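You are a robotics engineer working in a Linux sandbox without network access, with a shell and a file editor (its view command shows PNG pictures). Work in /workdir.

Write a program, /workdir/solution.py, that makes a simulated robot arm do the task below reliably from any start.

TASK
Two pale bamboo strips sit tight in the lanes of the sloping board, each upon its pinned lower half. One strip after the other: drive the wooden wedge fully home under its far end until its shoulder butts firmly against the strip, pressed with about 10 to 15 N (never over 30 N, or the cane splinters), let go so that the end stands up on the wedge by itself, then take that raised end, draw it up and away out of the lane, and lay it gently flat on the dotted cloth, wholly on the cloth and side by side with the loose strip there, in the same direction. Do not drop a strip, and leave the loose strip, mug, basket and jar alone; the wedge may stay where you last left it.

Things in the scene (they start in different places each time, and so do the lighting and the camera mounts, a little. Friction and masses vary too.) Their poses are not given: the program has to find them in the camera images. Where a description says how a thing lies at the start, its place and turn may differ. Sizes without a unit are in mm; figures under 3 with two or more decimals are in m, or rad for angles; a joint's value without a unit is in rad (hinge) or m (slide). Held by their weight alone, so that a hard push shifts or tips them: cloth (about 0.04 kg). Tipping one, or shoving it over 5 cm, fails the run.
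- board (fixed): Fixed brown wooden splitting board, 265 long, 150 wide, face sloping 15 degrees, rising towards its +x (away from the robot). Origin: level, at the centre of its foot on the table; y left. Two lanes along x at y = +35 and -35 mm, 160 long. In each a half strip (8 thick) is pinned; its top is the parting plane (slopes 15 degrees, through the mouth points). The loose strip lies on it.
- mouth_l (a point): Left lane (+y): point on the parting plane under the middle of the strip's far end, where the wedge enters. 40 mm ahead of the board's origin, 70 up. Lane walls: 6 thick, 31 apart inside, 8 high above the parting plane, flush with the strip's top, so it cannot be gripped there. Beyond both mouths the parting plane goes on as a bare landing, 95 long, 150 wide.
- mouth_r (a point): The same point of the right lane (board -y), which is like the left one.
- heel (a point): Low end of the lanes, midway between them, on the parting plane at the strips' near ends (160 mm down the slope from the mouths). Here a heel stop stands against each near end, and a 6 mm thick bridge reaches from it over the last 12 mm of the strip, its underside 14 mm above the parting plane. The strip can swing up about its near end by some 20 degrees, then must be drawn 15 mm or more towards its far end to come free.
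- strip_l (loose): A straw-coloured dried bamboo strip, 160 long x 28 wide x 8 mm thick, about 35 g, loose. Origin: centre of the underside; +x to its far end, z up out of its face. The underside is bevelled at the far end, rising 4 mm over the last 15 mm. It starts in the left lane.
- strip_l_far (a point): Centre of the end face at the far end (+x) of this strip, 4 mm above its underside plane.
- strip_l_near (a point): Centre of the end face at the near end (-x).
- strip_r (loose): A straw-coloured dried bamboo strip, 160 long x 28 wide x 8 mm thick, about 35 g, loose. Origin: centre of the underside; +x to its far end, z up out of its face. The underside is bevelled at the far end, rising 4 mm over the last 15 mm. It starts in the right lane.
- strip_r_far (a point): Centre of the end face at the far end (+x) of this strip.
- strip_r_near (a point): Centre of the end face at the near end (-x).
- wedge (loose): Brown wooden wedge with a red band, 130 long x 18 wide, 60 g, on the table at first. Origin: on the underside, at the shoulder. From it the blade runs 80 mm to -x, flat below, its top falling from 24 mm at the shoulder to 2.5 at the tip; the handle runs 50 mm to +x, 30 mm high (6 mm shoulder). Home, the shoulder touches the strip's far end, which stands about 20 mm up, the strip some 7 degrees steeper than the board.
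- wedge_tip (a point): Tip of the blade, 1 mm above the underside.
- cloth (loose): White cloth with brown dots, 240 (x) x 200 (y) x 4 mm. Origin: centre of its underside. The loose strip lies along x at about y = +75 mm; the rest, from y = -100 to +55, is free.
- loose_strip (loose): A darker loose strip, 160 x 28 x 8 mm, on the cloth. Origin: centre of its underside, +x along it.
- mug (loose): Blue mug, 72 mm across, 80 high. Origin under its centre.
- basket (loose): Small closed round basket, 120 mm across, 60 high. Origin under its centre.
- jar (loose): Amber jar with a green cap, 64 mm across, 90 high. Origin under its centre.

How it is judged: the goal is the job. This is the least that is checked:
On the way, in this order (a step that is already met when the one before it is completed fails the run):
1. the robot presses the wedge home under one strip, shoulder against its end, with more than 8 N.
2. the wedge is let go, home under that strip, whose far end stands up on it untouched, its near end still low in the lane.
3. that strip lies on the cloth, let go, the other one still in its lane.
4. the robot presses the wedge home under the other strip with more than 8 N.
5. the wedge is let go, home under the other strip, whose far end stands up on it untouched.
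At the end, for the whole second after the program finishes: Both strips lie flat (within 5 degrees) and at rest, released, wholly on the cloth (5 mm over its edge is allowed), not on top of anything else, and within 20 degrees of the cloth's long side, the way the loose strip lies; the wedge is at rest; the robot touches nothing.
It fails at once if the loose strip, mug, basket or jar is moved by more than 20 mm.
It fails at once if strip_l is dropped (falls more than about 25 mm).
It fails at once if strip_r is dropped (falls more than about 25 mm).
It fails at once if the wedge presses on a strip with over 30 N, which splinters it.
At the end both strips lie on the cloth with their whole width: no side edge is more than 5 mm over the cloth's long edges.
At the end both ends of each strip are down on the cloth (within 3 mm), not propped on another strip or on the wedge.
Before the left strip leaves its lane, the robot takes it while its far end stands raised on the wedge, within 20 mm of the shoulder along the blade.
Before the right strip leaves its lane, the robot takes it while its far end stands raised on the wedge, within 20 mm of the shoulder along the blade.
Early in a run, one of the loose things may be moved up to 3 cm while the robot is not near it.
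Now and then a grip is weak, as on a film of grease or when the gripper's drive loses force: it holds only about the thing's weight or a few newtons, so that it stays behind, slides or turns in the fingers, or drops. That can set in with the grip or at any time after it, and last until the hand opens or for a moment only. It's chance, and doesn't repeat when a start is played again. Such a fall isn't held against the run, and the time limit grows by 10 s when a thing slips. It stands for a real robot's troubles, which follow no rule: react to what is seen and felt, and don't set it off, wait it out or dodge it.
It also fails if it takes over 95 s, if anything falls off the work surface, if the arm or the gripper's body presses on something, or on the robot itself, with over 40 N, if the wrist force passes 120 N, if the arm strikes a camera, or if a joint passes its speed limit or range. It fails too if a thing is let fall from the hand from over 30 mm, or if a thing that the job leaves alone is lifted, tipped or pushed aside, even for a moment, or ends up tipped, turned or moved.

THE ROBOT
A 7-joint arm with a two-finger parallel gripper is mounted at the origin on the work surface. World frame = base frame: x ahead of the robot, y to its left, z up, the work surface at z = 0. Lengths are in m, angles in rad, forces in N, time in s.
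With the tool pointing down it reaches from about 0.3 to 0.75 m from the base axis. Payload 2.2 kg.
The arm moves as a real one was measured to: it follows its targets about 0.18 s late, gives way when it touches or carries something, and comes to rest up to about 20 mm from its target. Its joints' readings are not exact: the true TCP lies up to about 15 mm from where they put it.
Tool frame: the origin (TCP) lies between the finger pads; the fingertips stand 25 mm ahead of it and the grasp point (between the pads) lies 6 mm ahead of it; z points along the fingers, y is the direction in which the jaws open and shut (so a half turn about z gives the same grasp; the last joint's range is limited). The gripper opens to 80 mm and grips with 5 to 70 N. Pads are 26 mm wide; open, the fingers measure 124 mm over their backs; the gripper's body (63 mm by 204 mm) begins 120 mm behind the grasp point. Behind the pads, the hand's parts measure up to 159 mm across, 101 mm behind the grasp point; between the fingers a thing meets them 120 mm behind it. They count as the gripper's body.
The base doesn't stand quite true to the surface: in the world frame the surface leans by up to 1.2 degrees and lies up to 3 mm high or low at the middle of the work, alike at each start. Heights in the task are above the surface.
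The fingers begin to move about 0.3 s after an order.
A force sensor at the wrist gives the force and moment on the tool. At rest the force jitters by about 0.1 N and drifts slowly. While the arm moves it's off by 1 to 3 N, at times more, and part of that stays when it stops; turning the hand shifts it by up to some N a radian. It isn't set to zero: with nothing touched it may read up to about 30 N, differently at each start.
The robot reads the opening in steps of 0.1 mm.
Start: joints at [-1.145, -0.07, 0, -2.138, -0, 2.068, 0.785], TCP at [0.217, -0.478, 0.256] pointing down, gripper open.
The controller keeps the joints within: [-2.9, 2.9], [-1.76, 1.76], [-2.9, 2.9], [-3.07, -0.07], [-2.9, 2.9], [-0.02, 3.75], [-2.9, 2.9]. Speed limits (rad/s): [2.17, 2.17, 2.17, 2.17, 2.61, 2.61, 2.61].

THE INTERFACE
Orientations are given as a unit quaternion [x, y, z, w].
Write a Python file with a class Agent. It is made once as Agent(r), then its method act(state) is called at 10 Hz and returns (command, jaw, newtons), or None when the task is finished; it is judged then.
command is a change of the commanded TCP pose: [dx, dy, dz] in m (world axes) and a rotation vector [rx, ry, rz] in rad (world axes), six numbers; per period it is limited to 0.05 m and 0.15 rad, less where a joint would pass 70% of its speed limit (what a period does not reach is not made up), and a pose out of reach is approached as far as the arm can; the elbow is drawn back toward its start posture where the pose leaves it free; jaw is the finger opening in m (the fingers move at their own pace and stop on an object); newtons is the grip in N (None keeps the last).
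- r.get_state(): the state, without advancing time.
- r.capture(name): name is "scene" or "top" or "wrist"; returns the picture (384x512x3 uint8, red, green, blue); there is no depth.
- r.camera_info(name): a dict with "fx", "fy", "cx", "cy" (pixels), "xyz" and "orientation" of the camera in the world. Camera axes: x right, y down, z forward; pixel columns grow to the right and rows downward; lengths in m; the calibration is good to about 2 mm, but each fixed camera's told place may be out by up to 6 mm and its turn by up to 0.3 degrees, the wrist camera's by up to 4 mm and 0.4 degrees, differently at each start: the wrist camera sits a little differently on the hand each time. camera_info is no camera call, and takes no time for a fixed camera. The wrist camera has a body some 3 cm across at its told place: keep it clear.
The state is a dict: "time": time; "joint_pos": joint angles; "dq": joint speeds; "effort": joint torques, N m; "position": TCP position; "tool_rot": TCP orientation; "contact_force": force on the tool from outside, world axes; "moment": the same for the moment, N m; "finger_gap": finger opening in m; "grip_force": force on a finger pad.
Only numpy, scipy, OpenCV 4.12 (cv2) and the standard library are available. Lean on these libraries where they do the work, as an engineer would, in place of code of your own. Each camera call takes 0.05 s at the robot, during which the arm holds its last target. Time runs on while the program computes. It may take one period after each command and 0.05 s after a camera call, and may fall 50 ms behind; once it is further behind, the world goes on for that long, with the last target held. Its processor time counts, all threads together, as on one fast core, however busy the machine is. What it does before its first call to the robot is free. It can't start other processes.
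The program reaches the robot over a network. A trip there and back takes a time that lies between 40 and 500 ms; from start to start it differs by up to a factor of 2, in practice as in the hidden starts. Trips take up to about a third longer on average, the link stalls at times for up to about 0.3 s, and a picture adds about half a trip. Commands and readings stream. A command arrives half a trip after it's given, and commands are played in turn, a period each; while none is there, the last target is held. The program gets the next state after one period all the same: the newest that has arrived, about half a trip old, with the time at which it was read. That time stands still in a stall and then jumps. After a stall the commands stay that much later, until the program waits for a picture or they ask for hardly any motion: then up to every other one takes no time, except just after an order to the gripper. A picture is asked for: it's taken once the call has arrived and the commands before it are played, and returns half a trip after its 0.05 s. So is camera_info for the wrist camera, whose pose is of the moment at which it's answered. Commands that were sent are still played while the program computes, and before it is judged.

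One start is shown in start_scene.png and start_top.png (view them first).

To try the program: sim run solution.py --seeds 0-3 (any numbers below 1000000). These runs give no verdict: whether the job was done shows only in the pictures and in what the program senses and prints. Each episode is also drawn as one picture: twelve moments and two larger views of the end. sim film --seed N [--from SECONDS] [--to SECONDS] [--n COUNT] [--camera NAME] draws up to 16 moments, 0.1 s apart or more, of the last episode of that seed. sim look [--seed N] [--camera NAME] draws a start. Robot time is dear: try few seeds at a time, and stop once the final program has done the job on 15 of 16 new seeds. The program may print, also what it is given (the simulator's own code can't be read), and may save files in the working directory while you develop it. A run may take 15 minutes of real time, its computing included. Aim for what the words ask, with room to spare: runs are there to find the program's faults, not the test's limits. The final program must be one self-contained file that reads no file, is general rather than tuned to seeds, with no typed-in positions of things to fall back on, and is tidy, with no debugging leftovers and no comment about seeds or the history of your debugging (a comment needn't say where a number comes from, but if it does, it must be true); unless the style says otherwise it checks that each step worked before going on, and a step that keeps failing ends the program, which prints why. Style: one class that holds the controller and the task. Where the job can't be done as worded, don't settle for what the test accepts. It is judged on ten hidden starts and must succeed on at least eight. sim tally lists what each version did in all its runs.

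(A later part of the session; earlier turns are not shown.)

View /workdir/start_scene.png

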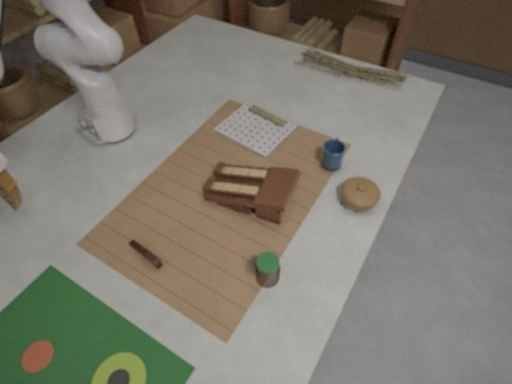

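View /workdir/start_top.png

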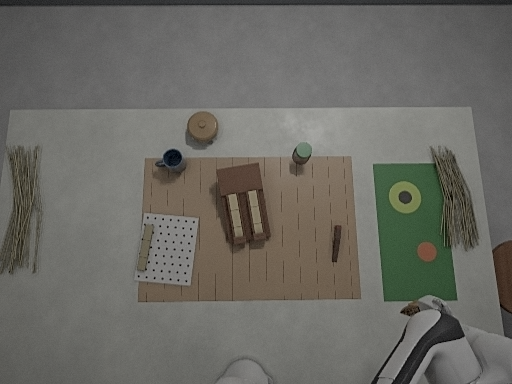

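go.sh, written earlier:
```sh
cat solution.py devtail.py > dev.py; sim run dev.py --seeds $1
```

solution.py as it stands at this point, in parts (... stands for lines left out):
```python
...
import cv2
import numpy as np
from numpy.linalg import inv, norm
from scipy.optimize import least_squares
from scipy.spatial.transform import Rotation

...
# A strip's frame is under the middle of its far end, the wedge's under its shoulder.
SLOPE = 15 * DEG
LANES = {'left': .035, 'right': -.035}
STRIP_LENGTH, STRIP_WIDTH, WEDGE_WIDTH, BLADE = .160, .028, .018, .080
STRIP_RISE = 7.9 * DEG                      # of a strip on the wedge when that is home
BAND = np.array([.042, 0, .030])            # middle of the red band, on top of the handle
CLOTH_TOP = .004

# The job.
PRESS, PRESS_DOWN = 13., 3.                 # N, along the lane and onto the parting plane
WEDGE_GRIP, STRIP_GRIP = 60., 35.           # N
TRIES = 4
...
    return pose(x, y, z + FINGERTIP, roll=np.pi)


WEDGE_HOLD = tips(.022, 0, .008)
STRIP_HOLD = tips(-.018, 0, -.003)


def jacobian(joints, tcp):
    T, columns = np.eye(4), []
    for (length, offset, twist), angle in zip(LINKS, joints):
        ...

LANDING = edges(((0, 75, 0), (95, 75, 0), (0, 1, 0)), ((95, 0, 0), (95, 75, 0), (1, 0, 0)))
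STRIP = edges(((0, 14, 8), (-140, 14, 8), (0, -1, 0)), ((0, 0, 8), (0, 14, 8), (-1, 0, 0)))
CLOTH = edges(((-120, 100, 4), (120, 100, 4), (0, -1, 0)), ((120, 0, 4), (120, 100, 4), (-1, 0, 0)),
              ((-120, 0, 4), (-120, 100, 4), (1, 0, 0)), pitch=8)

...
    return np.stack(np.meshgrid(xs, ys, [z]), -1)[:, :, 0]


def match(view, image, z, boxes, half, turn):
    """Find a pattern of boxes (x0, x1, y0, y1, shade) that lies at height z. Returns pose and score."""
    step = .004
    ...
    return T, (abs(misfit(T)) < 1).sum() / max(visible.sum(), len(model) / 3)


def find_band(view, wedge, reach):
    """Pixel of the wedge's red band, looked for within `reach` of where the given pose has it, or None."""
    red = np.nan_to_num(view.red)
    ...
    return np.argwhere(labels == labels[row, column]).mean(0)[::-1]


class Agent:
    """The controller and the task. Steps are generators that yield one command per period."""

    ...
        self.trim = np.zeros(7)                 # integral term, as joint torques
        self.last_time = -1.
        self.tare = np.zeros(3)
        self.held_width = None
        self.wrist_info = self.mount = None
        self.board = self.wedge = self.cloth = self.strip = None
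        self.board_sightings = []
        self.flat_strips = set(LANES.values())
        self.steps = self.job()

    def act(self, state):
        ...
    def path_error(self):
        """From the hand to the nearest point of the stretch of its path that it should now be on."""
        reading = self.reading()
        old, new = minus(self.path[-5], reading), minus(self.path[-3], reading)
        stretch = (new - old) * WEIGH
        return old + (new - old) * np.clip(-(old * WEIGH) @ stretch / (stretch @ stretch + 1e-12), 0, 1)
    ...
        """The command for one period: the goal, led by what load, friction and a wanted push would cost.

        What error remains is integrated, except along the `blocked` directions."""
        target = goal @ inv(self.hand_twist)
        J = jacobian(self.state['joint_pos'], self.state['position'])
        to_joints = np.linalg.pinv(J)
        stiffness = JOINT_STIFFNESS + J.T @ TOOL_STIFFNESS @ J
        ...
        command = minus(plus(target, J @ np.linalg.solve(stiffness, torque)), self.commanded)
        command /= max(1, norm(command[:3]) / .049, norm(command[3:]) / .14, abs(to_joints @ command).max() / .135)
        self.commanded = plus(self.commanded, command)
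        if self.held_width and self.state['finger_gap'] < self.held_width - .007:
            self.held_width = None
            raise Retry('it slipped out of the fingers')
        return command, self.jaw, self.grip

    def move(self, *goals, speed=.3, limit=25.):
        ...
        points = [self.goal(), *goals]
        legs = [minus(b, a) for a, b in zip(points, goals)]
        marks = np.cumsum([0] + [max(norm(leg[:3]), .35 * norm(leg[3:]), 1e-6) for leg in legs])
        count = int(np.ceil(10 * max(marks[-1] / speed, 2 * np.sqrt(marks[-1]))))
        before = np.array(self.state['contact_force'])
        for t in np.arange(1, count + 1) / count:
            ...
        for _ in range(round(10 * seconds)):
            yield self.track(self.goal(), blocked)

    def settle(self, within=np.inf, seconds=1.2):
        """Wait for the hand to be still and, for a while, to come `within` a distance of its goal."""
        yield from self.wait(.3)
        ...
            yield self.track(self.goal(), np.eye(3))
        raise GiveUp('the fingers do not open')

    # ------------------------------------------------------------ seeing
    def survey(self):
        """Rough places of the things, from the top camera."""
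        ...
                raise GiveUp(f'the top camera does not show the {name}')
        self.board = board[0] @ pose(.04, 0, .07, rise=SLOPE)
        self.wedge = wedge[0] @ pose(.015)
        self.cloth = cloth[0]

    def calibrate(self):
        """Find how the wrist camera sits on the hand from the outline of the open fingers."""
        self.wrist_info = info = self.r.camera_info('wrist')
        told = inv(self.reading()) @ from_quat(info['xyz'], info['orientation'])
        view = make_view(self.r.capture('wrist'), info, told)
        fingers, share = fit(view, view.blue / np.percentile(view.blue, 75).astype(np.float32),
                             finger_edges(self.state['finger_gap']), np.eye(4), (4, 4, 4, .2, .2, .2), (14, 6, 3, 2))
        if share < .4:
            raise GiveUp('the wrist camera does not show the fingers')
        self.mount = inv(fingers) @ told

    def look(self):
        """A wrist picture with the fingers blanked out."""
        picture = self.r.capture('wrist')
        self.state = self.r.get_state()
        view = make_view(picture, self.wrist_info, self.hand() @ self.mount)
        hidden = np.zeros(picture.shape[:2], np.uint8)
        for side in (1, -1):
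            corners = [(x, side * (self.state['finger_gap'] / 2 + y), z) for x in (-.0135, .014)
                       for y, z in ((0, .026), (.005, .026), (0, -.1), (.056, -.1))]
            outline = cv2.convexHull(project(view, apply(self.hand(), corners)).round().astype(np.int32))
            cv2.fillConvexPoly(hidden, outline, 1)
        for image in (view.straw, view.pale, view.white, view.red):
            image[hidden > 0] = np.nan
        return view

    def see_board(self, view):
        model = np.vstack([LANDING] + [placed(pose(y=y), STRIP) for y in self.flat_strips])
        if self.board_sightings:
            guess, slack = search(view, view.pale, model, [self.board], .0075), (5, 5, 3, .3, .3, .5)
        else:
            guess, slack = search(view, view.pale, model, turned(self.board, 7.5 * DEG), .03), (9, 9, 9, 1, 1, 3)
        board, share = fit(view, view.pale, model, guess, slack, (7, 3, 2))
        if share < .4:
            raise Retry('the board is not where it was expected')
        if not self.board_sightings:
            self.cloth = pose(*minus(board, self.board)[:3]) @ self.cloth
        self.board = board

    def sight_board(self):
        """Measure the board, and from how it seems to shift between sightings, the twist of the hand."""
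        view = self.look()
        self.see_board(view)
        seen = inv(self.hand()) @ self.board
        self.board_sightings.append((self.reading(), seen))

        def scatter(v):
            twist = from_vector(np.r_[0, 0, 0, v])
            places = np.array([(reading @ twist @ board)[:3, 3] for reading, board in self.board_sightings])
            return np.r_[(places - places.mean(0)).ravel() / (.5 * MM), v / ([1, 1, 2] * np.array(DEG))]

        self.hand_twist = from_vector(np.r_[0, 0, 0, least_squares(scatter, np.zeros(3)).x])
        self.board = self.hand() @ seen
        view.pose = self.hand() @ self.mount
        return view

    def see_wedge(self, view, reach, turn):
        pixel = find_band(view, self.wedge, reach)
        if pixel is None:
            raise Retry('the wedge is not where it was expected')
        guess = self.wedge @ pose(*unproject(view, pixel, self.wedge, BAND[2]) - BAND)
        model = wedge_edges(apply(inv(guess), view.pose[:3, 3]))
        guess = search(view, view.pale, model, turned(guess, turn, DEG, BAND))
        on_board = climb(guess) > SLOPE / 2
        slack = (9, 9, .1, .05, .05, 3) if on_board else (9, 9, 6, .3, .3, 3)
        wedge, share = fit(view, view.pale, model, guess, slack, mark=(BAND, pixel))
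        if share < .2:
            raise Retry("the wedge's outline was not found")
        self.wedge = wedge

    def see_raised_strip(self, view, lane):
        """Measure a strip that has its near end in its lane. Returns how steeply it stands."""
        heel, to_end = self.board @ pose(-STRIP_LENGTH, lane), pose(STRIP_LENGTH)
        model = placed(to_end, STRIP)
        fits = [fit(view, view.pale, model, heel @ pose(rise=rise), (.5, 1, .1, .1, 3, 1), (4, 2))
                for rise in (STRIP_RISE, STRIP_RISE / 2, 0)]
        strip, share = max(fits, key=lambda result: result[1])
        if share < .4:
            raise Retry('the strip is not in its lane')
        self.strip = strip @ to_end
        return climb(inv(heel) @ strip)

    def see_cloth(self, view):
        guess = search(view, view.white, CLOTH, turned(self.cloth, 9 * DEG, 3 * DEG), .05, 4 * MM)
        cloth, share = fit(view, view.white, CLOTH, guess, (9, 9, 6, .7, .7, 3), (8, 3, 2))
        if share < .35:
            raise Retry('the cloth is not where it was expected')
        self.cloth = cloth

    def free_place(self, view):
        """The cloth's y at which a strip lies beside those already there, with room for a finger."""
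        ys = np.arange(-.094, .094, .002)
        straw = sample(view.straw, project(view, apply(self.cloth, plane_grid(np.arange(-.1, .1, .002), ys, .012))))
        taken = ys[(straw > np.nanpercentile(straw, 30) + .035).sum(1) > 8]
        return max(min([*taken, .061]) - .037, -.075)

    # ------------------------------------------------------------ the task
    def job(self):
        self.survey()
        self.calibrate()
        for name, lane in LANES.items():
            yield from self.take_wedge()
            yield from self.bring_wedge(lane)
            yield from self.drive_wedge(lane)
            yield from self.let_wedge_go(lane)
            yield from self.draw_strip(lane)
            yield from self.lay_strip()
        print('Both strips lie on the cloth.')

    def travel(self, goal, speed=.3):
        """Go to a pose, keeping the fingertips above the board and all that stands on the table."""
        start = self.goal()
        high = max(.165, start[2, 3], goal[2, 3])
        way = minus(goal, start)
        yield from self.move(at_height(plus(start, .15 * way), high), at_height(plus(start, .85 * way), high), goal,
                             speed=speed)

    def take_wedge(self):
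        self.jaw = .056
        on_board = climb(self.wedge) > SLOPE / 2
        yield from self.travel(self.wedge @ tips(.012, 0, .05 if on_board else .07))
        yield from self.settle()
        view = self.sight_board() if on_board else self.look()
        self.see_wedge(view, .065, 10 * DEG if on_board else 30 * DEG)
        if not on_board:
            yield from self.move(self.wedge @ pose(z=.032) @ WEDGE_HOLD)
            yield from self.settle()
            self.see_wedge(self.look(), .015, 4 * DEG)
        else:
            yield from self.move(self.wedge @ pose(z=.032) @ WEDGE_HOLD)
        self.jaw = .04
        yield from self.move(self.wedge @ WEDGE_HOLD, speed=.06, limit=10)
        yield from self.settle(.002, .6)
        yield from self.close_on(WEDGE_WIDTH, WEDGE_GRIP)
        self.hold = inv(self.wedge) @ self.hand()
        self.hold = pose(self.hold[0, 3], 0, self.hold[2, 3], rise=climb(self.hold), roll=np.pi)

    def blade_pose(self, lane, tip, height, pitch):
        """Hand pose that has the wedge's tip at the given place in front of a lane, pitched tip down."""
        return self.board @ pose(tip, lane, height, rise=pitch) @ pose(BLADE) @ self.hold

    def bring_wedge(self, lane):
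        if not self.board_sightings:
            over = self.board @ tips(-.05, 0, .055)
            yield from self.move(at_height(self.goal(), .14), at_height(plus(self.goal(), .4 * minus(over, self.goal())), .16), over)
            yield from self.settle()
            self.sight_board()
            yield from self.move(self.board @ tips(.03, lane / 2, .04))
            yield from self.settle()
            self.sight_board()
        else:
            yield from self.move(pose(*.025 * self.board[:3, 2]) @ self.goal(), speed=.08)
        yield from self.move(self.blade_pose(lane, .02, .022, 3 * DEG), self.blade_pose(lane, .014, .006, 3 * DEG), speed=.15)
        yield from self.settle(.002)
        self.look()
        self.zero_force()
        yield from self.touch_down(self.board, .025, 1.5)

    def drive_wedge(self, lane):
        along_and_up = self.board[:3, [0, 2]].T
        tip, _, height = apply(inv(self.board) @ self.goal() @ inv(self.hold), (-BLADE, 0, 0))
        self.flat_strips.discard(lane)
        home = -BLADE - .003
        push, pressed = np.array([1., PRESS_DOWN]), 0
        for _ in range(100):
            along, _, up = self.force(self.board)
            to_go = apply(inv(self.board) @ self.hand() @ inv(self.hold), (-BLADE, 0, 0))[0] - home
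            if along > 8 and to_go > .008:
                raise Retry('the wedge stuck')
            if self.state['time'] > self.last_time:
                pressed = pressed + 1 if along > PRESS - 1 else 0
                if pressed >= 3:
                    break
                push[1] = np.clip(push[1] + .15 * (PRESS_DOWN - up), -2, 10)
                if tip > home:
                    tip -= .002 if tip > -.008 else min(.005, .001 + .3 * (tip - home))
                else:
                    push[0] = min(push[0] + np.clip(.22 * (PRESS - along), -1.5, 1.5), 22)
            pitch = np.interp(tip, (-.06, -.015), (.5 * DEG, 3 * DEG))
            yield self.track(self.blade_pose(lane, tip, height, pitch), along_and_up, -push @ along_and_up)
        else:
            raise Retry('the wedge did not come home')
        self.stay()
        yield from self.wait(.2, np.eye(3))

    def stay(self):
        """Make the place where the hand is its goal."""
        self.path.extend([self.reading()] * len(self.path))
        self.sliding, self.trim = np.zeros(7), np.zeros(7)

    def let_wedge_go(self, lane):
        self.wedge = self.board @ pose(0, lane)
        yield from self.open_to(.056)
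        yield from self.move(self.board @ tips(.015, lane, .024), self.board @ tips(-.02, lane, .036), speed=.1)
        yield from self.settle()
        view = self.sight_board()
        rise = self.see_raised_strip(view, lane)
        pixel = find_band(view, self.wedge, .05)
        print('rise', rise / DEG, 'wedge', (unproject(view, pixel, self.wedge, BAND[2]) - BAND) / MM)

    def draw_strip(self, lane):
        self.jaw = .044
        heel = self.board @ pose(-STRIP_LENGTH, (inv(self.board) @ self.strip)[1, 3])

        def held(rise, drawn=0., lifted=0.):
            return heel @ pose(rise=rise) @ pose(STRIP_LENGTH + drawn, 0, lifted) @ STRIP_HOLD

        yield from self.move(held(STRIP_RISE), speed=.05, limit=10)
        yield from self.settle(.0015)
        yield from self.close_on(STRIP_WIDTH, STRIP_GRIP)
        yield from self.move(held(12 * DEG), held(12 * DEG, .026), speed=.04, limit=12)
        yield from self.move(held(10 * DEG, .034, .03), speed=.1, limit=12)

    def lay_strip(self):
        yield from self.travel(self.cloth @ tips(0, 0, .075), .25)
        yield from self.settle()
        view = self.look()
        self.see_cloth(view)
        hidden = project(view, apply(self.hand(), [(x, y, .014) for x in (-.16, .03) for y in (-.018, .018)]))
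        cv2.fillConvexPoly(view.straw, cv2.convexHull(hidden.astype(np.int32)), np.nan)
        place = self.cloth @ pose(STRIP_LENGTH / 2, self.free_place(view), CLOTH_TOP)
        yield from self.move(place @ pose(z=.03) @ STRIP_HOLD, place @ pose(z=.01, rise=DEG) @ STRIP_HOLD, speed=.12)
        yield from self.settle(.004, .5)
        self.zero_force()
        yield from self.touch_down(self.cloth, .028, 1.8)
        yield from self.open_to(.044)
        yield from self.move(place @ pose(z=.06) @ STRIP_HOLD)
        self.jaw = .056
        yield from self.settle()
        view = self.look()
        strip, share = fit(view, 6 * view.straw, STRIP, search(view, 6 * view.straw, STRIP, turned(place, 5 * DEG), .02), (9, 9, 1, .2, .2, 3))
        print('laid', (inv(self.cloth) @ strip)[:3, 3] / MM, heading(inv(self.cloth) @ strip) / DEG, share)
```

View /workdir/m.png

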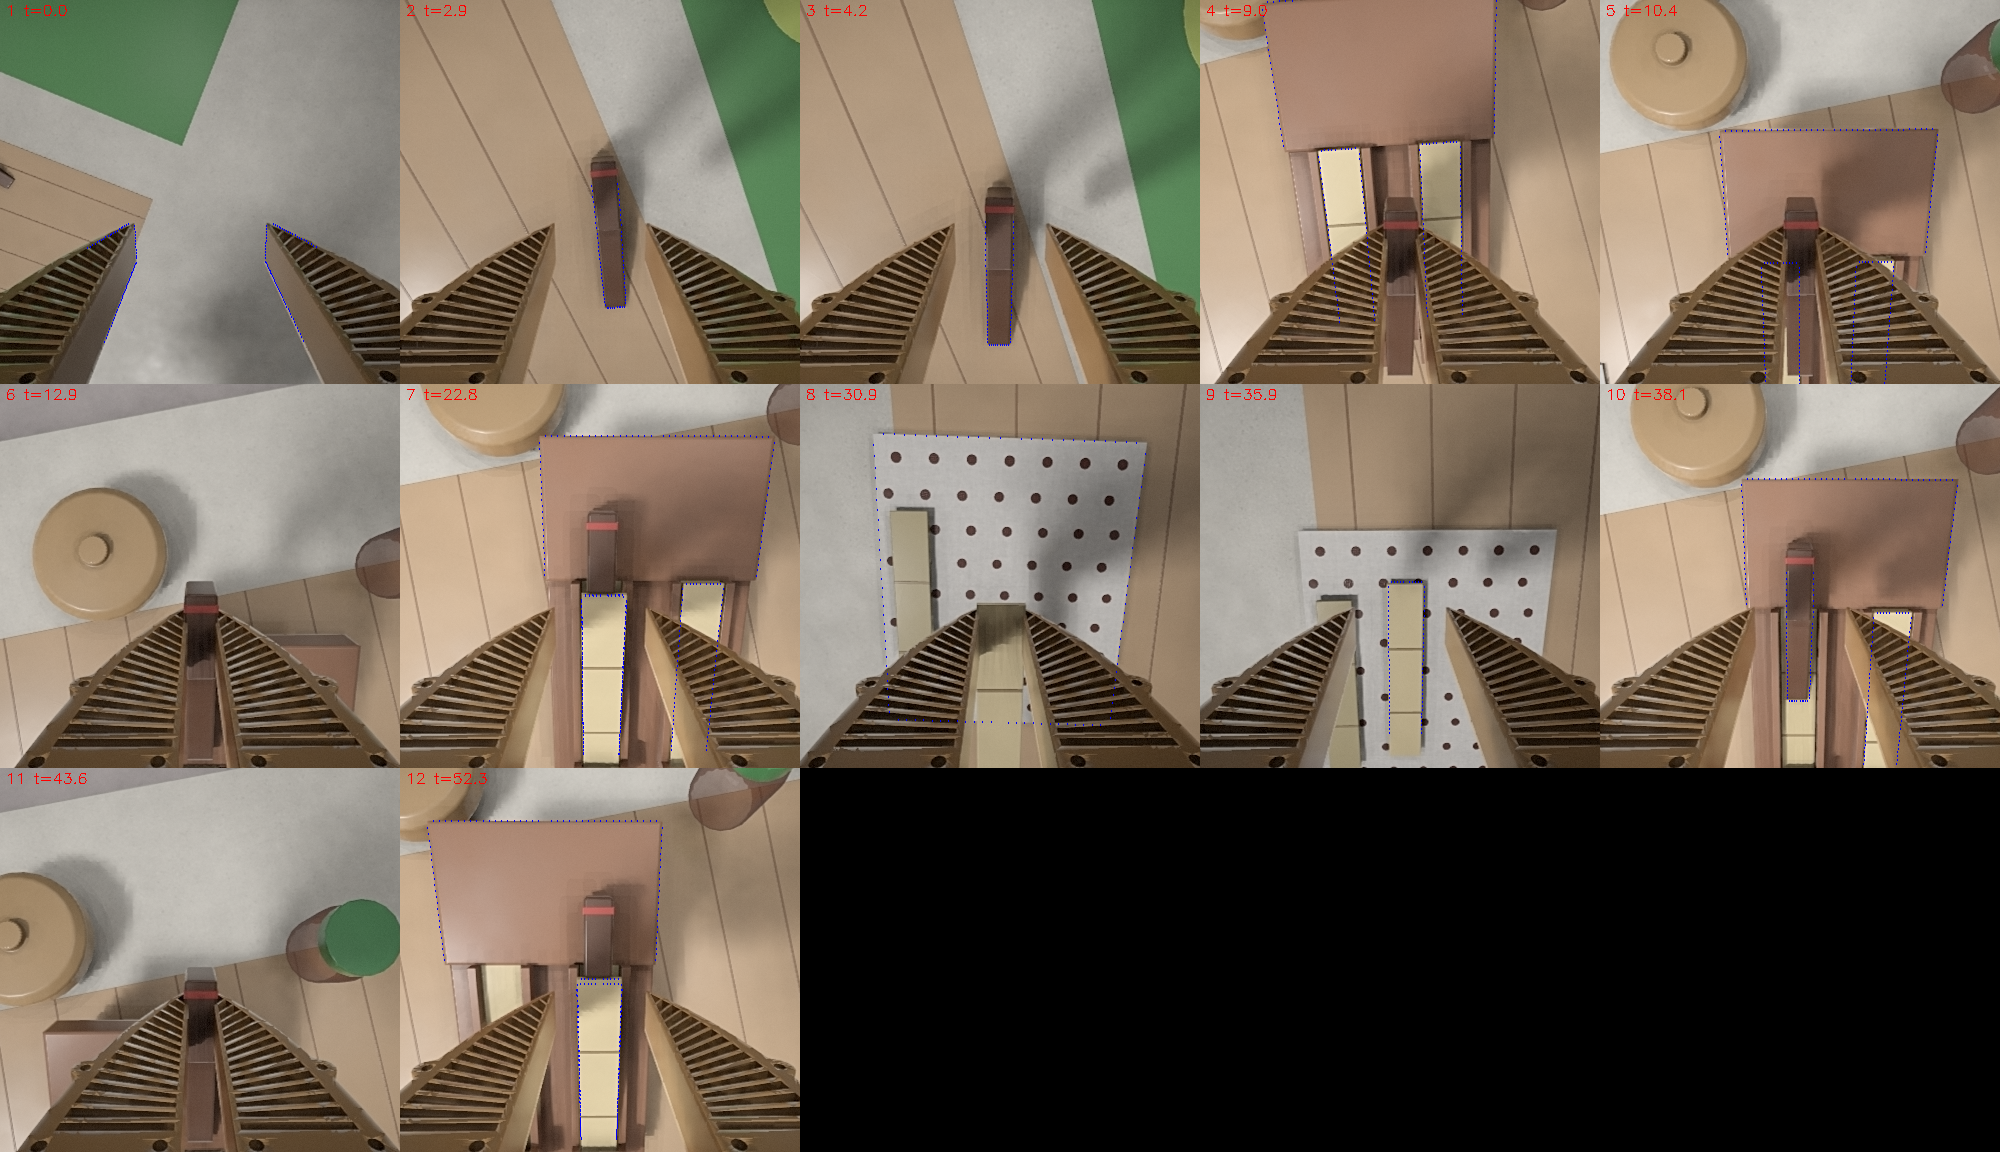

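```bash
cd /workdir; python3 - <<'E'
s=open('solution.py').read()
a=s.index("WEDGE_HOLD = ");b=s.index("def jacobian(")
s=s[:a]+'''WEDGE_HOLD = tips(.022, 0, .009)            # the hand in the frame of the thing it holds
END_HOLD = tips(-.018, 0, -.003)
MIDDLE_HOLD = tips(-STRIP_LENGTH / 2, 0, 0)


def drooped(hold, thickness, angle):
    """The hold after the thing has turned between the pads, its -x end downward."""
    pivot = pose(hold[0, 3], 0, (max(hold[2, 3] - FINGERTIP, 0) + thickness) / 2)
    return pivot @ pose(rise=-angle) @ inv(pivot) @ hold


'''+s[b:]
s=s.replace("STRIP_LENGTH, STRIP_WIDTH, WEDGE_WIDTH, BLADE = .160, .028, .018, .080","STRIP_LENGTH, STRIP_WIDTH, STRIP_HEIGHT = .160, .028, .008\nBLADE, WEDGE_WIDTH, WEDGE_HEIGHT = .080, .018, .030")
s=s.replace("PRESS, PRESS_DOWN = 13., 3.   ","PRESS, PRESS_DOWN = 13.5, 3.  ").replace("60., 35.","60., 30.")
a=s.index("def find_band(");b=s.index("class Agent:")
s=s[:a]+'''def red_spots(view, wedge, reach):
    """Pixels that may be the wedge's band, within `reach` of where its pose has it; the reddest first."""
    red = np.nan_to_num(view.red)
    labels, count = ndimage.label(red > .15)
    spots = []
    for label, box in enumerate(ndimage.find_objects(labels), 1):
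        spot = red[box] * (labels[box] == label)
        middle = ndimage.center_of_mass(np.maximum(spot - .6 * spot.max(), 0))
        pixel = np.array([box[1].start + middle[1], box[0].start + middle[0]])
        if 10 < np.count_nonzero(spot) < 900 and norm(unproject(view, pixel, wedge, BAND[2]) - BAND) < reach:
            spots.append((spot.max(), pixel))
    return [pixel for _, pixel in sorted(spots, key=lambda spot: -spot[0])]


def nodes(view, strip):
    """The thin dark lines that cross a strip, as a profile along its middle."""
    grid = plane_grid(np.arange(-.145, -.032, .0005), np.arange(-.006, .007, .002), STRIP_HEIGHT)
    shade = sample(view.pale, project(view, apply(strip, grid))).mean(0)
    return np.nan_to_num(ndimage.gaussian_filter1d(shade, 5) - ndimage.gaussian_filter1d(shade, 1.5))


'''.replace("labels, count = ndimage.label(red > .15)","labels = ndimage.label(red > .15)[0]")+s[b:]
s=s.replace("from scipy.optimize","from scipy import ndimage\nfrom scipy.optimize")
s=s.replace("        self.held_width = None\n        self.wrist_info","        self.held_width = self.hold = self.band_in_hand = self.strip_nodes = None\n        self.wrist_info")
s=s.replace("        self.steps = self.job()","        self.taken_from = .061                  # the cloth is free below this y\n        self.steps = self.job()")
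s=s.replace("""        if self.held_width and self.state['finger_gap'] < self.held_width - .007:
            self.held_width = None
            raise Retry('it slipped out of the fingers')
""","").replace("""        target = goal @ inv(self.hand_twist)
""","""        if self.held_width and self.state['finger_gap'] < self.held_width - PAD_GIVE:
            self.held_width = None
            raise Retry('it slipped out of the fingers')
        target = goal @ inv(self.hand_twist)
""").replace("WEIGH = ","PAD_GIVE = .008                             # the soft fingers shut by less than this into what they hold\nWEIGH = ")
s=s.replace("minus(self.path[-5], reading)","minus(self.path[-6], reading)")
a=s.index("    def settle(");b=s.index("    # ------------------------------------------------------------ seeing")
s=s[:a]+'''    def stay(self):
        """Make the place where the hand is its goal."""
        self.path.extend([self.reading()] * len(self.path))
        self.sliding, self.trim = np.zeros(7), np.zeros(7)

    def travel(self, goal, speed=.3):
        """Go to a pose; on a long way, keep the fingertips above all that stands on the table."""
        start = self.goal()
        way = minus(goal, start)
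        high = max(start[2, 3], goal[2, 3], .16 if norm(way[:2]) > .09 else 0)
        yield from self.move(at_height(start, max(start[2, 3], high - .03)), at_height(plus(start, .2 * way), high),
                             at_height(plus(start, .7 * way), high), goal, speed=speed)

    def settle(self, within=(12, 12, 12)):
        """Wait until the hand is still and, for a while, until it is near its goal (mm along its axes)."""
        yield from self.wait(.3)
        for count in range(30):
            before, then = self.reading(), self.state['time']
            yield self.track(self.goal())
            still = norm(minus(self.reading(), before) * WEIGH) < .012 * min(self.state['time'] - then, .1)
            near = all(abs(inv(self.goal()) @ self.hand())[:3, 3] / MM < within)
            if still and (near or count >= 15):
                return

    def touch_down(self, frame, depth):
        """Sink along the frame's z, by `depth` at most. Returns whether something pushed back."""
        up, start = frame[:3, 2], self.goal()
        for sunk in np.arange(.0015, depth + .01, .0015):
            if self.force(frame)[2] > TOUCH:
                ahead = minus(self.hand(), self.goal())[:3] @ up
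                self.path.extend([pose(*ahead * up) @ self.path[-1]] * len(self.path))
                return True
            yield self.track(pose(*-min(sunk, depth) * up) @ start, [up], -min(sunk / .01, 1) * TOUCH * up)
        return False

    def close_on(self, thing, width, newtons):
        """Grip a thing and note how it is held; the jaws centre it and turn it straight."""
        self.jaw, self.grip = 0., newtons
        for _ in range(25):
            yield self.track(self.goal())
            if self.state['grip_force'] > .6 * newtons or self.state['finger_gap'] < width - PAD_GIVE:
                break
        if not -PAD_GIVE < self.state['finger_gap'] - width < .003:
            raise Retry(f"the fingers shut to {self.state['finger_gap'] / MM:.0f} mm, not {width / MM:.0f}")
        hold = inv(thing) @ self.hand()
        self.held_width, self.hold = width, pose(hold[0, 3], 0, hold[2, 3], rise=climb(hold), roll=np.pi)

    def let_go(self, gap=.056):
        self.held_width, self.jaw = None, gap
        for _ in range(25):
            if self.state['finger_gap'] > STRIP_WIDTH + .003:
                return
            yield self.track(self.goal(), np.eye(3))
        raise GiveUp('the fingers do not open')

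'''+s[b:]
s=s.replace("TRIES = 4","TOUCH = 2.                                  # N, counts as contact\nTRIES = 4")
s=s.replace("2 * np.sqrt(marks[-1])","2.6 * np.sqrt(marks[-1])")
a=s.index("    def see_wedge(");b=s.index("    def see_cloth(")
s=s[:a]+'''    def over_board(self, point):
        x, y, _ = apply(inv(self.board), point)
        return -.175 < x < .1 and abs(y) < .078

    def see_wedge(self, view, reach, turn, height_slack):
        """Measure the wedge, which is within `reach` and `turn` of its last known pose. Returns success."""
        best = (None, .25)
        for pixel in red_spots(view, self.wedge, reach)[:3]:
            guess = self.wedge @ pose(*unproject(view, pixel, self.wedge, BAND[2]) - BAND)
            guess = search(view, view.pale, wedge_edges((0, 0, 1)), turned(guess, turn, DEG, BAND))
            model = wedge_edges(apply(inv(guess), view.pose[:3, 3]))
            found = fit(view, view.pale, model, guess, (9, 9, height_slack, .1, .1, 3), mark=(BAND, pixel))
            best = max(best, found, key=lambda result: result[1])
        if best[0] is not None:
            self.wedge = best[0]
        return best[0] is not None

    def see_strip_in_lane(self, view, lane):
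        """Measure a strip whose near end is in its lane. Returns how steeply it stands, or None."""
        to_end = pose(STRIP_LENGTH)
        model = placed(to_end, STRIP)
        on_blade = [(0, rise) for rise in (STRIP_RISE, STRIP_RISE / 2, 0)]
        on_handle = [(drawn, np.arctan2(WEDGE_HEIGHT, STRIP_LENGTH - drawn)) for drawn in np.arange(.006, .05, .006)]
        best = (None, .5)
        for drawn, rise in on_blade + on_handle:
            guess = self.board @ pose(drawn - STRIP_LENGTH, lane, rise=rise)
            found = fit(view, view.pale, model, guess, (3 if drawn else .3, 1, .1, .1, 3, 1), (5, 2))
            best = max(best, found, key=lambda result: result[1])
            if best[1] > .92:
                break
        if best[0] is None:
            return None
        self.strip = best[0] @ to_end
        self.strip_nodes = nodes(view, self.strip)
        return climb(inv(self.board) @ self.strip)

    def see_lying_strip(self, view, guess, slack):
        """Measure a strip that lies in the open. Returns success."""
        image = 8 * view.straw
        guess = search(view, image, WHOLE_STRIP, turned(guess, 7.5 * DEG, about=(-STRIP_LENGTH / 2, 0, 0)), .02)
        self.strip, share = fit(view, image, WHOLE_STRIP, guess, slack)
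        self.strip_nodes = nodes(view, self.strip)
        return share > .35

    def strip_droop(self, view):
        """How far the held strip has turned in the fingers, from where its nodes now show."""
        angles = np.arange(-12, 80) * DEG
        profiles = np.array([nodes(view, self.hand() @ inv(drooped(self.hold, STRIP_HEIGHT, a))) for a in angles])
        return angles[np.argmax(profiles @ self.strip_nodes / (norm(profiles, axis=1) + 1e-9))]

    def wedge_droop(self, view):
        """How far the held wedge has turned in the fingers, from how its band has moved since the grip."""
        spots = red_spots(view, self.hand() @ inv(self.hold), .04)
        if not spots:
            raise Retry('the wedge does not show between the fingers')
        if self.band_in_hand is None:
            self.band_in_hand = spots[0]
        angles = np.arange(-30, 80) * DEG
        rows = np.array([project(view, apply(self.hand() @ inv(drooped(self.hold, WEDGE_HEIGHT, a)), BAND))[1]
                         for a in angles])
        return np.interp(spots[0][1] - self.band_in_hand[1], rows - np.interp(0, angles, rows), angles)

'''+s[b:]
s=s.replace("CLOTH = edges(","WHOLE_STRIP = np.vstack([STRIP, edges(((-160, 0, 8), (-160, 14, 8), (1, 0, 0)))])\nCLOTH = edges(")
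a=s.index("        self.cloth = cloth\n\n    def free_place(")
s=s[:a]+'''        self.cloth = cloth
        blank(view, view.straw, self.hand(), (-.16, .03), (-.018, .018), .02)
        ys = np.arange(-.094, .094, .002)
        straw = sample(view.straw, project(view, apply(cloth, plane_grid(np.arange(-.1, .1, .002), ys, .012))))
        taken = ys[(straw > np.nanpercentile(straw, 30) + .035).sum(1) > 8]
        self.taken_from = min([*taken, self.taken_from])

    def look_around(self):
        """A wrist picture from high above the place where something was lost."""
        self.jaw = .08
        x, y, _ = self.goal()[:3, 3]
        yield from self.travel(pose(min(x - .03, .66), y, yaw=heading(self.board)) @ tips(0, 0, .2))
        yield from self.settle()
        return self.look()

    # ------------------------------------------------------------ the task
    def job(self):
        self.survey()
        self.calibrate()
        for name, lane in LANES.items():
            yield from self.insist(f'raising the {name} strip', self.raise_strip, lane)
            yield from self.insist(f'moving the {name} strip', self.move_strip, lane)
        print('Both strips lie on the cloth.')

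    def insist(self, doing, step, lane):
        for _ in range(TRIES):
            try:
                return (yield from step(lane))
            except Retry as reason:
                print(f"{self.state['time']:.0f} s, {doing}: {reason}")
        raise GiveUp(f'{doing} failed {TRIES} times')

    # ------------------------------------------------------------ the wedge
    def raise_strip(self, lane):
        """Drive the wedge home under a strip and leave the strip's end standing on it."""
        self.hold = None
        try:
            yield from self.take_wedge()
            tip = apply(inv(self.board) @ self.wedge, (-BLADE, 0, 0))
            if tip[0] > -.008 or abs(tip[1] - lane) > .008 or abs(tip[2]) > .004:
                yield from self.bring_wedge(lane)
            yield from self.drive_wedge(lane)
        except Retry:
            yield from self.put_wedge_down()
            raise
        self.wedge = self.board @ pose(0, lane)
        yield from self.let_go()
        view = yield from self.look_at_lane(lane)
        rise = self.see_strip_in_lane(view, lane)
        if rise is None or rise < STRIP_RISE - 2.5 * DEG or not red_spots(view, self.wedge @ pose(-.002), .007):
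            raise Retry('the strip does not stand on the wedge at its shoulder')

    def find_wedge(self):
        view = yield from self.look_around()
        below = self.hand()[:3, 3]
        table = pose(*below[:2], self.cloth[2, 3], heading(self.board))
        for surface in (self.board, table):
            self.wedge = surface
            if self.see_wedge(view, .3, np.pi, 4) and self.over_board(self.wedge[:3, 3]) == (surface is self.board):
                if np.cos(heading(self.wedge) - np.arctan2(below[1], below[0])) < -.3:
                    raise GiveUp('the wedge lies turned further than the wrist can follow')
                return
        raise GiveUp('the wedge cannot be found')

    def take_wedge(self):
        for found_anew in (False, True):
            self.jaw = .056
            on_board = self.over_board(self.wedge[:3, 3])
            yield from self.travel(self.wedge @ tips(.012, 0, .055 if on_board else .07))
            yield from self.settle()
            view = self.sight_board() if on_board else self.look()
            if self.see_wedge(view, .065, 30 * DEG, .1 if on_board and not found_anew else 6):
                break
            if found_anew:
                raise Retry('the wedge does not show clearly')
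            yield from self.find_wedge()
        yield from self.move(self.wedge @ pose(z=.032) @ WEDGE_HOLD)
        if not on_board:
            yield from self.settle()
            self.see_wedge(self.look(), .015, 4 * DEG, 6)
        self.jaw = .044
        yield from self.move(self.wedge @ WEDGE_HOLD, speed=.05, limit=10)
        yield from self.settle((3, 2.5, 2.5))
        self.zero_force()
        yield from self.close_on(self.wedge, WEDGE_WIDTH, WEDGE_GRIP)
        self.band_in_hand = None
        self.check_wedge_hold(self.look())

    def check_wedge_hold(self, view):
        if abs(self.wedge_droop(view)) > 3 * DEG:
            raise Retry('the wedge moved in the fingers')

    def blade_pose(self, lane, tip, height, pitch):
        """Hand pose that has the wedge's tip at the given place on the board, pitched tip down."""
        return self.board @ pose(tip, lane, height, rise=pitch) @ pose(BLADE) @ self.hold

    def blade_tip(self, hand):
        return apply(inv(self.board) @ hand @ inv(self.hold), (-BLADE, 0, 0))

    def bring_wedge(self, lane):
        """Carry the wedge to a lane and set its tip down on the landing, just before the mouth."""
        if self.over_board(self.wedge[:3, 3]):
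            yield from self.move(pose(*.028 * self.board[:3, 2]) @ self.goal(), speed=.08)
        if len(self.board_sightings) < 2 or not self.over_board(self.wedge[:3, 3]):
            for viewpoint in (tips(-.045, 0, .06), tips(.03, lane / 2, .042)):
                yield from self.travel(self.board @ viewpoint)
                yield from self.settle()
                self.check_wedge_hold(self.sight_board())
        yield from self.move(self.blade_pose(lane, .012, .024, TIP_DOWN), self.blade_pose(lane, .011, .01, TIP_DOWN),
                             speed=.12, limit=10)
        yield from self.settle((4, 2.5, 6))
        self.check_wedge_hold(self.look())
        self.zero_force()
        if not (yield from self.touch_down(self.board, .016)):
            raise Retry("the wedge's tip did not bear on the landing")

    def drive_wedge(self, lane):
        """Slide the wedge in, bearing down lightly, then press its shoulder against the strip."""
        along_and_up = self.board[:3, [0, 2]].T
        tip, _, height = self.blade_tip(self.goal())
        self.flat_strips.discard(lane)
        home = -BLADE - .003
        push, pressed = np.array([1., PRESS_DOWN]), 0
        for _ in range(100):
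            along, _, up = self.force(self.board)
            to_go = self.blade_tip(self.hand())[0] - home
            if along > 8 and to_go > .008:
                raise Retry('the wedge stuck on its way in')
            if to_go < -.005 or self.blade_tip(self.hand())[2] < height - .007:
                raise Retry('the wedge slid in the fingers')
            if self.state['time'] > self.last_time:
                pressed = pressed + 1 if along > PRESS - 1.5 else 0
                if pressed >= 3:
                    self.stay()
                    yield from self.wait(.1, np.eye(3))
                    return
                push[1] = np.clip(push[1] + .15 * (PRESS_DOWN - up), -2, 8)
                if tip > home:
                    tip -= .002 if tip > -.008 else min(.005, .001 + .3 * (tip - home))
                else:
                    push[0] = min(push[0] + np.clip(.3 * (PRESS - along), -1.5, 1.5 if along > 4 else .7), 24)
            pitch = np.interp(tip, (-.06, -.015), (.5 * DEG, TIP_DOWN))
            yield self.track(self.blade_pose(lane, tip, height, pitch), along_and_up, -push @ along_and_up)
        raise Retry('the wedge did not come home')

    def put_wedge_down(self):
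        """After a mishap, leave the wedge where it can be taken afresh."""
        self.stay()
        yield from self.wait(.2, np.eye(3))
        if self.held_width and self.hand()[2, 3] > .06:
            x, y, height = self.blade_tip(self.hand())
            if height > .003 or not self.over_board(apply(self.board, (x, y, 0))):
                droop = max(self.wedge_droop(self.look()), 0)
                place = self.board @ pose(BLADE + .004) if self.board_sightings else self.wedge
                yield from self.lower(place, BLADE, WEDGE_HEIGHT, droop)
            if self.board_sightings:
                overhang = max(self.blade_tip(self.hand())[0] + .002, 0)
                yield from self.move(pose(*-overhang * self.board[:3, 0]) @ self.goal(), speed=.03)
        if self.hold is not None:
            wedge = self.hand() @ inv(self.hold)
            if self.over_board(wedge[:3, 3]):
                self.wedge = self.board @ pose(*apply(inv(self.board), wedge[:3, 3])[:2])
        yield from self.let_go()

    def lower(self, place, length, thickness, droop):
        """Set the held thing down at a place. If it droops, its low end lands first and it is swung flat."""
        def hand_at(angle, clearance):
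            return (place @ pose(-length, 0, clearance, rise=angle) @ pose(length) @
                    drooped(self.hold, thickness, angle))

        if droop > 10 * DEG:
            yield from self.travel(hand_at(droop, .025), .15)
            yield from self.move(*[hand_at(a, .004) for a in np.linspace(droop, 8 * DEG, 5)], speed=.07, limit=10)
        else:
            yield from self.move(hand_at(0, .024), speed=.1, limit=10)
        yield from self.settle((6, 5, 8))
        self.zero_force()
        yield from self.move(hand_at(0, .009), speed=.03, limit=10)
        return (yield from self.touch_down(place, .016))

    # ------------------------------------------------------------ the strips
    def move_strip(self, lane):
        """Take the raised strip, or the same strip wherever it has fallen, and lay it on the cloth."""
        try:
            if self.strip is not None or (yield from self.strip_still_raised(lane)):
                yield from self.draw_strip(lane)
            else:
                yield from self.find_strip()
                if self.lies_well():
                    return
                yield from self.pick_up_strip()
            yield from self.lay_strip()
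        except Retry:
            self.strip = None
            self.stay()
            if self.held_width:
                self.zero_force()
                yield from self.touch_down(pose(), self.hand()[2, 3])
            yield from self.let_go(.044)
            raise

    def look_at_lane(self, lane):
        self.jaw = .056
        clear = max(.024 + FINGERTIP - (inv(self.board) @ self.goal())[2, 3], 0)
        yield from self.move(pose(*clear * self.board[:3, 2]) @ self.goal(), self.board @ tips(-.02, lane, .04), speed=.1)
        yield from self.settle()
        return self.sight_board()

    def strip_still_raised(self, lane):
        if abs((inv(self.board) @ self.hand())[1, 3] - lane) > .06:
            return False
        rise = self.see_strip_in_lane((yield from self.look_at_lane(lane)), lane)
        return rise is not None and rise > STRIP_RISE / 2

    def draw_strip(self, lane):
        """Take the raised end, swing it up off the wedge, draw it from under the bridge and lift it clear."""
        strip = inv(self.board) @ self.strip
        heel = apply(strip, (-STRIP_LENGTH, 0, 0))[0]
        rise = STRIP_RISE if abs(climb(strip) - STRIP_RISE) < 1.2 * DEG else climb(strip)
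        draw = max(.026 - STRIP_LENGTH - heel, 0)

        def strip_at(swing, drawn=0., lifted=0.):
            return self.board @ pose(heel, strip[1, 3], rise=rise + swing) @ pose(STRIP_LENGTH + drawn, 0, lifted)

        self.jaw = .044
        yield from self.move(strip_at(0) @ END_HOLD, speed=.05, limit=10)
        yield from self.settle((3, 2, 1.6))
        yield from self.close_on(strip_at(0), STRIP_WIDTH, STRIP_GRIP)
        way = [T @ self.hold for T in (strip_at(0), strip_at(4 * DEG), strip_at(4 * DEG, draw))]
        yield from self.move(*way[1:], speed=.04, limit=12)
        yield from self.move(strip_at(2 * DEG, draw + .008, .03) @ self.hold, speed=.08, limit=12)
        yield from self.wait(.3)
        droop = self.strip_droop(self.look())
        print('droop', droop / DEG)
        if droop > 7 * DEG:
            yield from self.move(*way[::-1], speed=.05, limit=12)
            yield from self.wait(.3)
            yield from self.let_go(.044)
            raise Retry('the strip turned in the fingers and was put back')

    def find_strip(self):
        """Find a fallen strip, leaving out the lanes and the strips that were on the cloth before."""
        view = yield from self.look_around()
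        straw = np.clip(view.straw, -.01, .07)
        straw[view.straw > .13] = np.nan
        blank(view, straw, self.cloth, (-.12, .12), (self.taken_from - .006, .13), .012)
        for y in LANES.values():
            blank(view, straw, self.board, (-STRIP_LENGTH, 0), (y - .016, y + .016), .004)
        pattern = [(-.08, .08, -.014, .014, 1)]
        middle, score = match(view, straw, self.cloth[2, 3] + STRIP_HEIGHT, pattern, .09, 90 * DEG)
        middle, slack = at_height(middle, self.cloth[2, 3]), (9, 9, 5, 1, 6, 3)
        on_board = apply(self.board, unproject(view, project(view, middle[:3, 3]), self.board, STRIP_HEIGHT))
        if self.over_board(on_board):
            yaw = heading(middle) - heading(self.board)
            middle = self.board @ pose(*apply(inv(self.board), on_board), yaw=yaw)
        self.see_lying_strip(view, middle @ pose(STRIP_LENGTH / 2), slack)
        if score < .25:
            raise GiveUp('the fallen strip cannot be found')
        yield from self.travel(self.strip @ pose(z=.06) @ MIDDLE_HOLD)
        yield from self.settle()
        if not self.see_lying_strip(self.look(), self.strip, slack):
            raise Retry('the fallen strip does not show clearly')

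    def pick_up_strip(self):
        self.jaw = .044
        self.zero_force()
        yield from self.move(self.strip @ pose(z=.03) @ MIDDLE_HOLD, self.strip @ pose(z=.012) @ MIDDLE_HOLD,
                             speed=.05, limit=10)
        yield from self.settle((5, 2.5, 4))
        if (yield from self.touch_down(self.strip, .016)):
            yield from self.move(pose(z=.001) @ self.goal())
        yield from self.close_on(self.strip, STRIP_WIDTH, STRIP_GRIP)
        yield from self.move(pose(z=.05) @ self.goal(), speed=.08, limit=12)

    def lay_strip(self):
        yield from self.travel(self.cloth @ tips(0, 0, .11), .25)
        yield from self.settle()
        view = self.look()
        droop = self.strip_droop(view)
        print('droop', droop / DEG)
        self.see_cloth(view)
        place = self.cloth @ pose(STRIP_LENGTH / 2, max(self.taken_from - .037, -.075), CLOTH_TOP)
        if not (yield from self.lower(place, STRIP_LENGTH, STRIP_HEIGHT, droop)):
            raise Retry('the cloth was not felt')
        yield from self.let_go(.044)
        yield from self.move(pose(z=.03) @ self.goal(), place @ tips(-.04, 0, .06), speed=.12)
        self.jaw = .056
        yield from self.settle()
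        if not (self.see_lying_strip(self.look(), place, (9, 9, 1, .2, 1, 3)) and self.lies_well()):
            raise Retry('the strip does not lie as it should')

    def lies_well(self):
        """Whether the strip lies flat, straight and wholly on the free part of the cloth; notes the room it takes."""
        strip = inv(self.cloth) @ self.strip
        x, y, z = apply(strip, plane_grid((-STRIP_LENGTH, 0), (-STRIP_WIDTH / 2, STRIP_WIDTH / 2), 0.)).reshape(-1, 3).T
        print('laid', x / MM, y / MM, z / MM)
        well = (abs(x).max() < .117 and -.097 < y.min() and y.max() < self.taken_from and z.max() < CLOTH_TOP + .007
                and abs(heading(strip)) < 12 * DEG)
        if well:
            self.taken_from = y.min()
        return well
'''
s=s.replace("def match(",'''def blank(view, image, frame, xs, ys, z):
    """Leave a rectangle in a frame out of the image."""
    corners = project(view, apply(frame, plane_grid(xs, ys, z).reshape(-1, 3)))
    cv2.fillConvexPoly(image, cv2.convexHull(np.clip(corners, -5000, 5000).astype(np.int32)), np.nan)


def match(''')
s=s.replace("TOUCH = ","TIP_DOWN = 3 * DEG                          # keeps the tip on the landing as it enters the mouth\nTOUCH = ")
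open('solution.py','w').write(s)
E
cat >> devtail.py <<'E'
    def wedge_droop(s,v):
        d=super().wedge_droop(v); print('wd %.1f'%(d/DEG),end=' '); return d
E
sh go.sh 2-5
```

```text
seed 2: ran (65.0 s, 0.35 s of it while the program computed)
  peaks (forces smoothed over 0.04 s; joint_speed as a share of its limit): {'wrist_N': 14.16, 'joint_speed': 0.5}
  printed:
    wd 0.0 wd 0.4 wd 0.3 wd 0.4 droop -9.0
    droop -8.0
    laid [-78.6  81.4 -78.   81.9] [ 8.4  5.3 36.4 33.3] [3.6 4.4 3.6 4.4]
    wd 0.0 wd 0.0 droop 2.0
    droop 2.0
    laid [-78.3  81.7 -77.6  82.4] [-46.2 -50.1 -18.2 -22.1] [3.4 4.3 3.4 4.3]
    Both strips lie on the cloth.
    d/r_366466.pkl twist [-0.9  0.1  2.3]
seed 3: ran (63.12 s, 0.38 s of it while the program computed)
  peaks (forces smoothed over 0.04 s; joint_speed as a share of its limit): {'wrist_N': 14.05, 'joint_speed': 0.51}
  printed:
    wd 0.0 wd 0.3 wd 0.2 wd 0.3 droop -1.0
    droop -1.0
    laid [-77.7  82.3 -77.6  82.4] [ 9.6  9.1 37.6 37.1] [4.3 4.4 4.3 4.4]
    wd 0.0 wd 0.0 droop 0.0
    droop 0.0
    laid [-77.5  82.5 -77.4  82.6] [-43.6 -43.9 -15.6 -15.9] [4.6 4.6 4.6 4.6]
    Both strips lie on the cloth.
    d/r_335204.pkl twist [ 0.3 -0.8  2. ]
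seed 4: ran (94.52 s, 0.51 s of it while the program computed)
  peaks (forces smoothed over 0.04 s; joint_speed as a share of its limit): {'wrist_N': 13.89, 'joint_speed': 0.29}
  printed:
    wd 0.0 wd 0.7 wd 0.6 wd 0.6 droop 46.0
    33 s, moving the left strip: the strip turned in the fingers and was put back
    39 s, moving the left strip: it slipped out of the fingers
    droop 44.0
    49 s, moving the left strip: the strip turned in the fingers and was put back
    droop -2.0
    droop -1.0
    laid [-78.2  81.5 -76.8  83. ] [16.9  8.6 44.9 36.6] [5.5 4.5 5.5 4.5]
    wd 0.0 wd 0.1 droop 2.0
    droop 2.0
    d/r_942028.pkl twist [ 0.7 -0.8  2.9]
    laid [-77.5  82.5 -77.3  82.7] [-42.6 -43.9 -14.6 -15.9] [4.7 4.4 4.7 4.4]
    Both strips lie on the cloth.
    d/r_942028.pkl twist [ 0.7 -0.8  2.9]
seed 5: ran (72.25 s, 0.38 s of it while the program computed)
  peaks (forces smoothed over 0.04 s; joint_speed as a share of its limit): {'wrist_N': 14.15, 'joint_speed': 0.45}
  printed:
    wd 0.0 wd 0.2 wd 0.2 wd 0.2 droop 2.0
    droop 2.0
    laid [-78.4  81.6 -78.1  81.9] [ 5.4  3.7 33.4 31.7] [5.8 4.4 5.8 4.4]
    wd 0.0 42 s, raising the right strip: it slipped out of the fingers
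    wd 0.0 wd -0.1 droop 5.0
    droop 5.0
    laid [-76.8  83.2 -76.6  83.4] [-48.7 -49.9 -20.7 -21.9] [6.2 4.5 6.2 4.5]
    Both strips lie on the cloth.
    d/r_157212.pkl twist [ 0.  -1.1  2.5]
seed 2 drawn, picture: /workdir/pics/film_13_2.png
seed 3 drawn, picture: /workdir/pics/film_13_3.png
seed 4 drawn, picture: /workdir/pics/film_13_4.png
seed 5 drawn, picture: /workdir/pics/film_13_5.png
4 run
```

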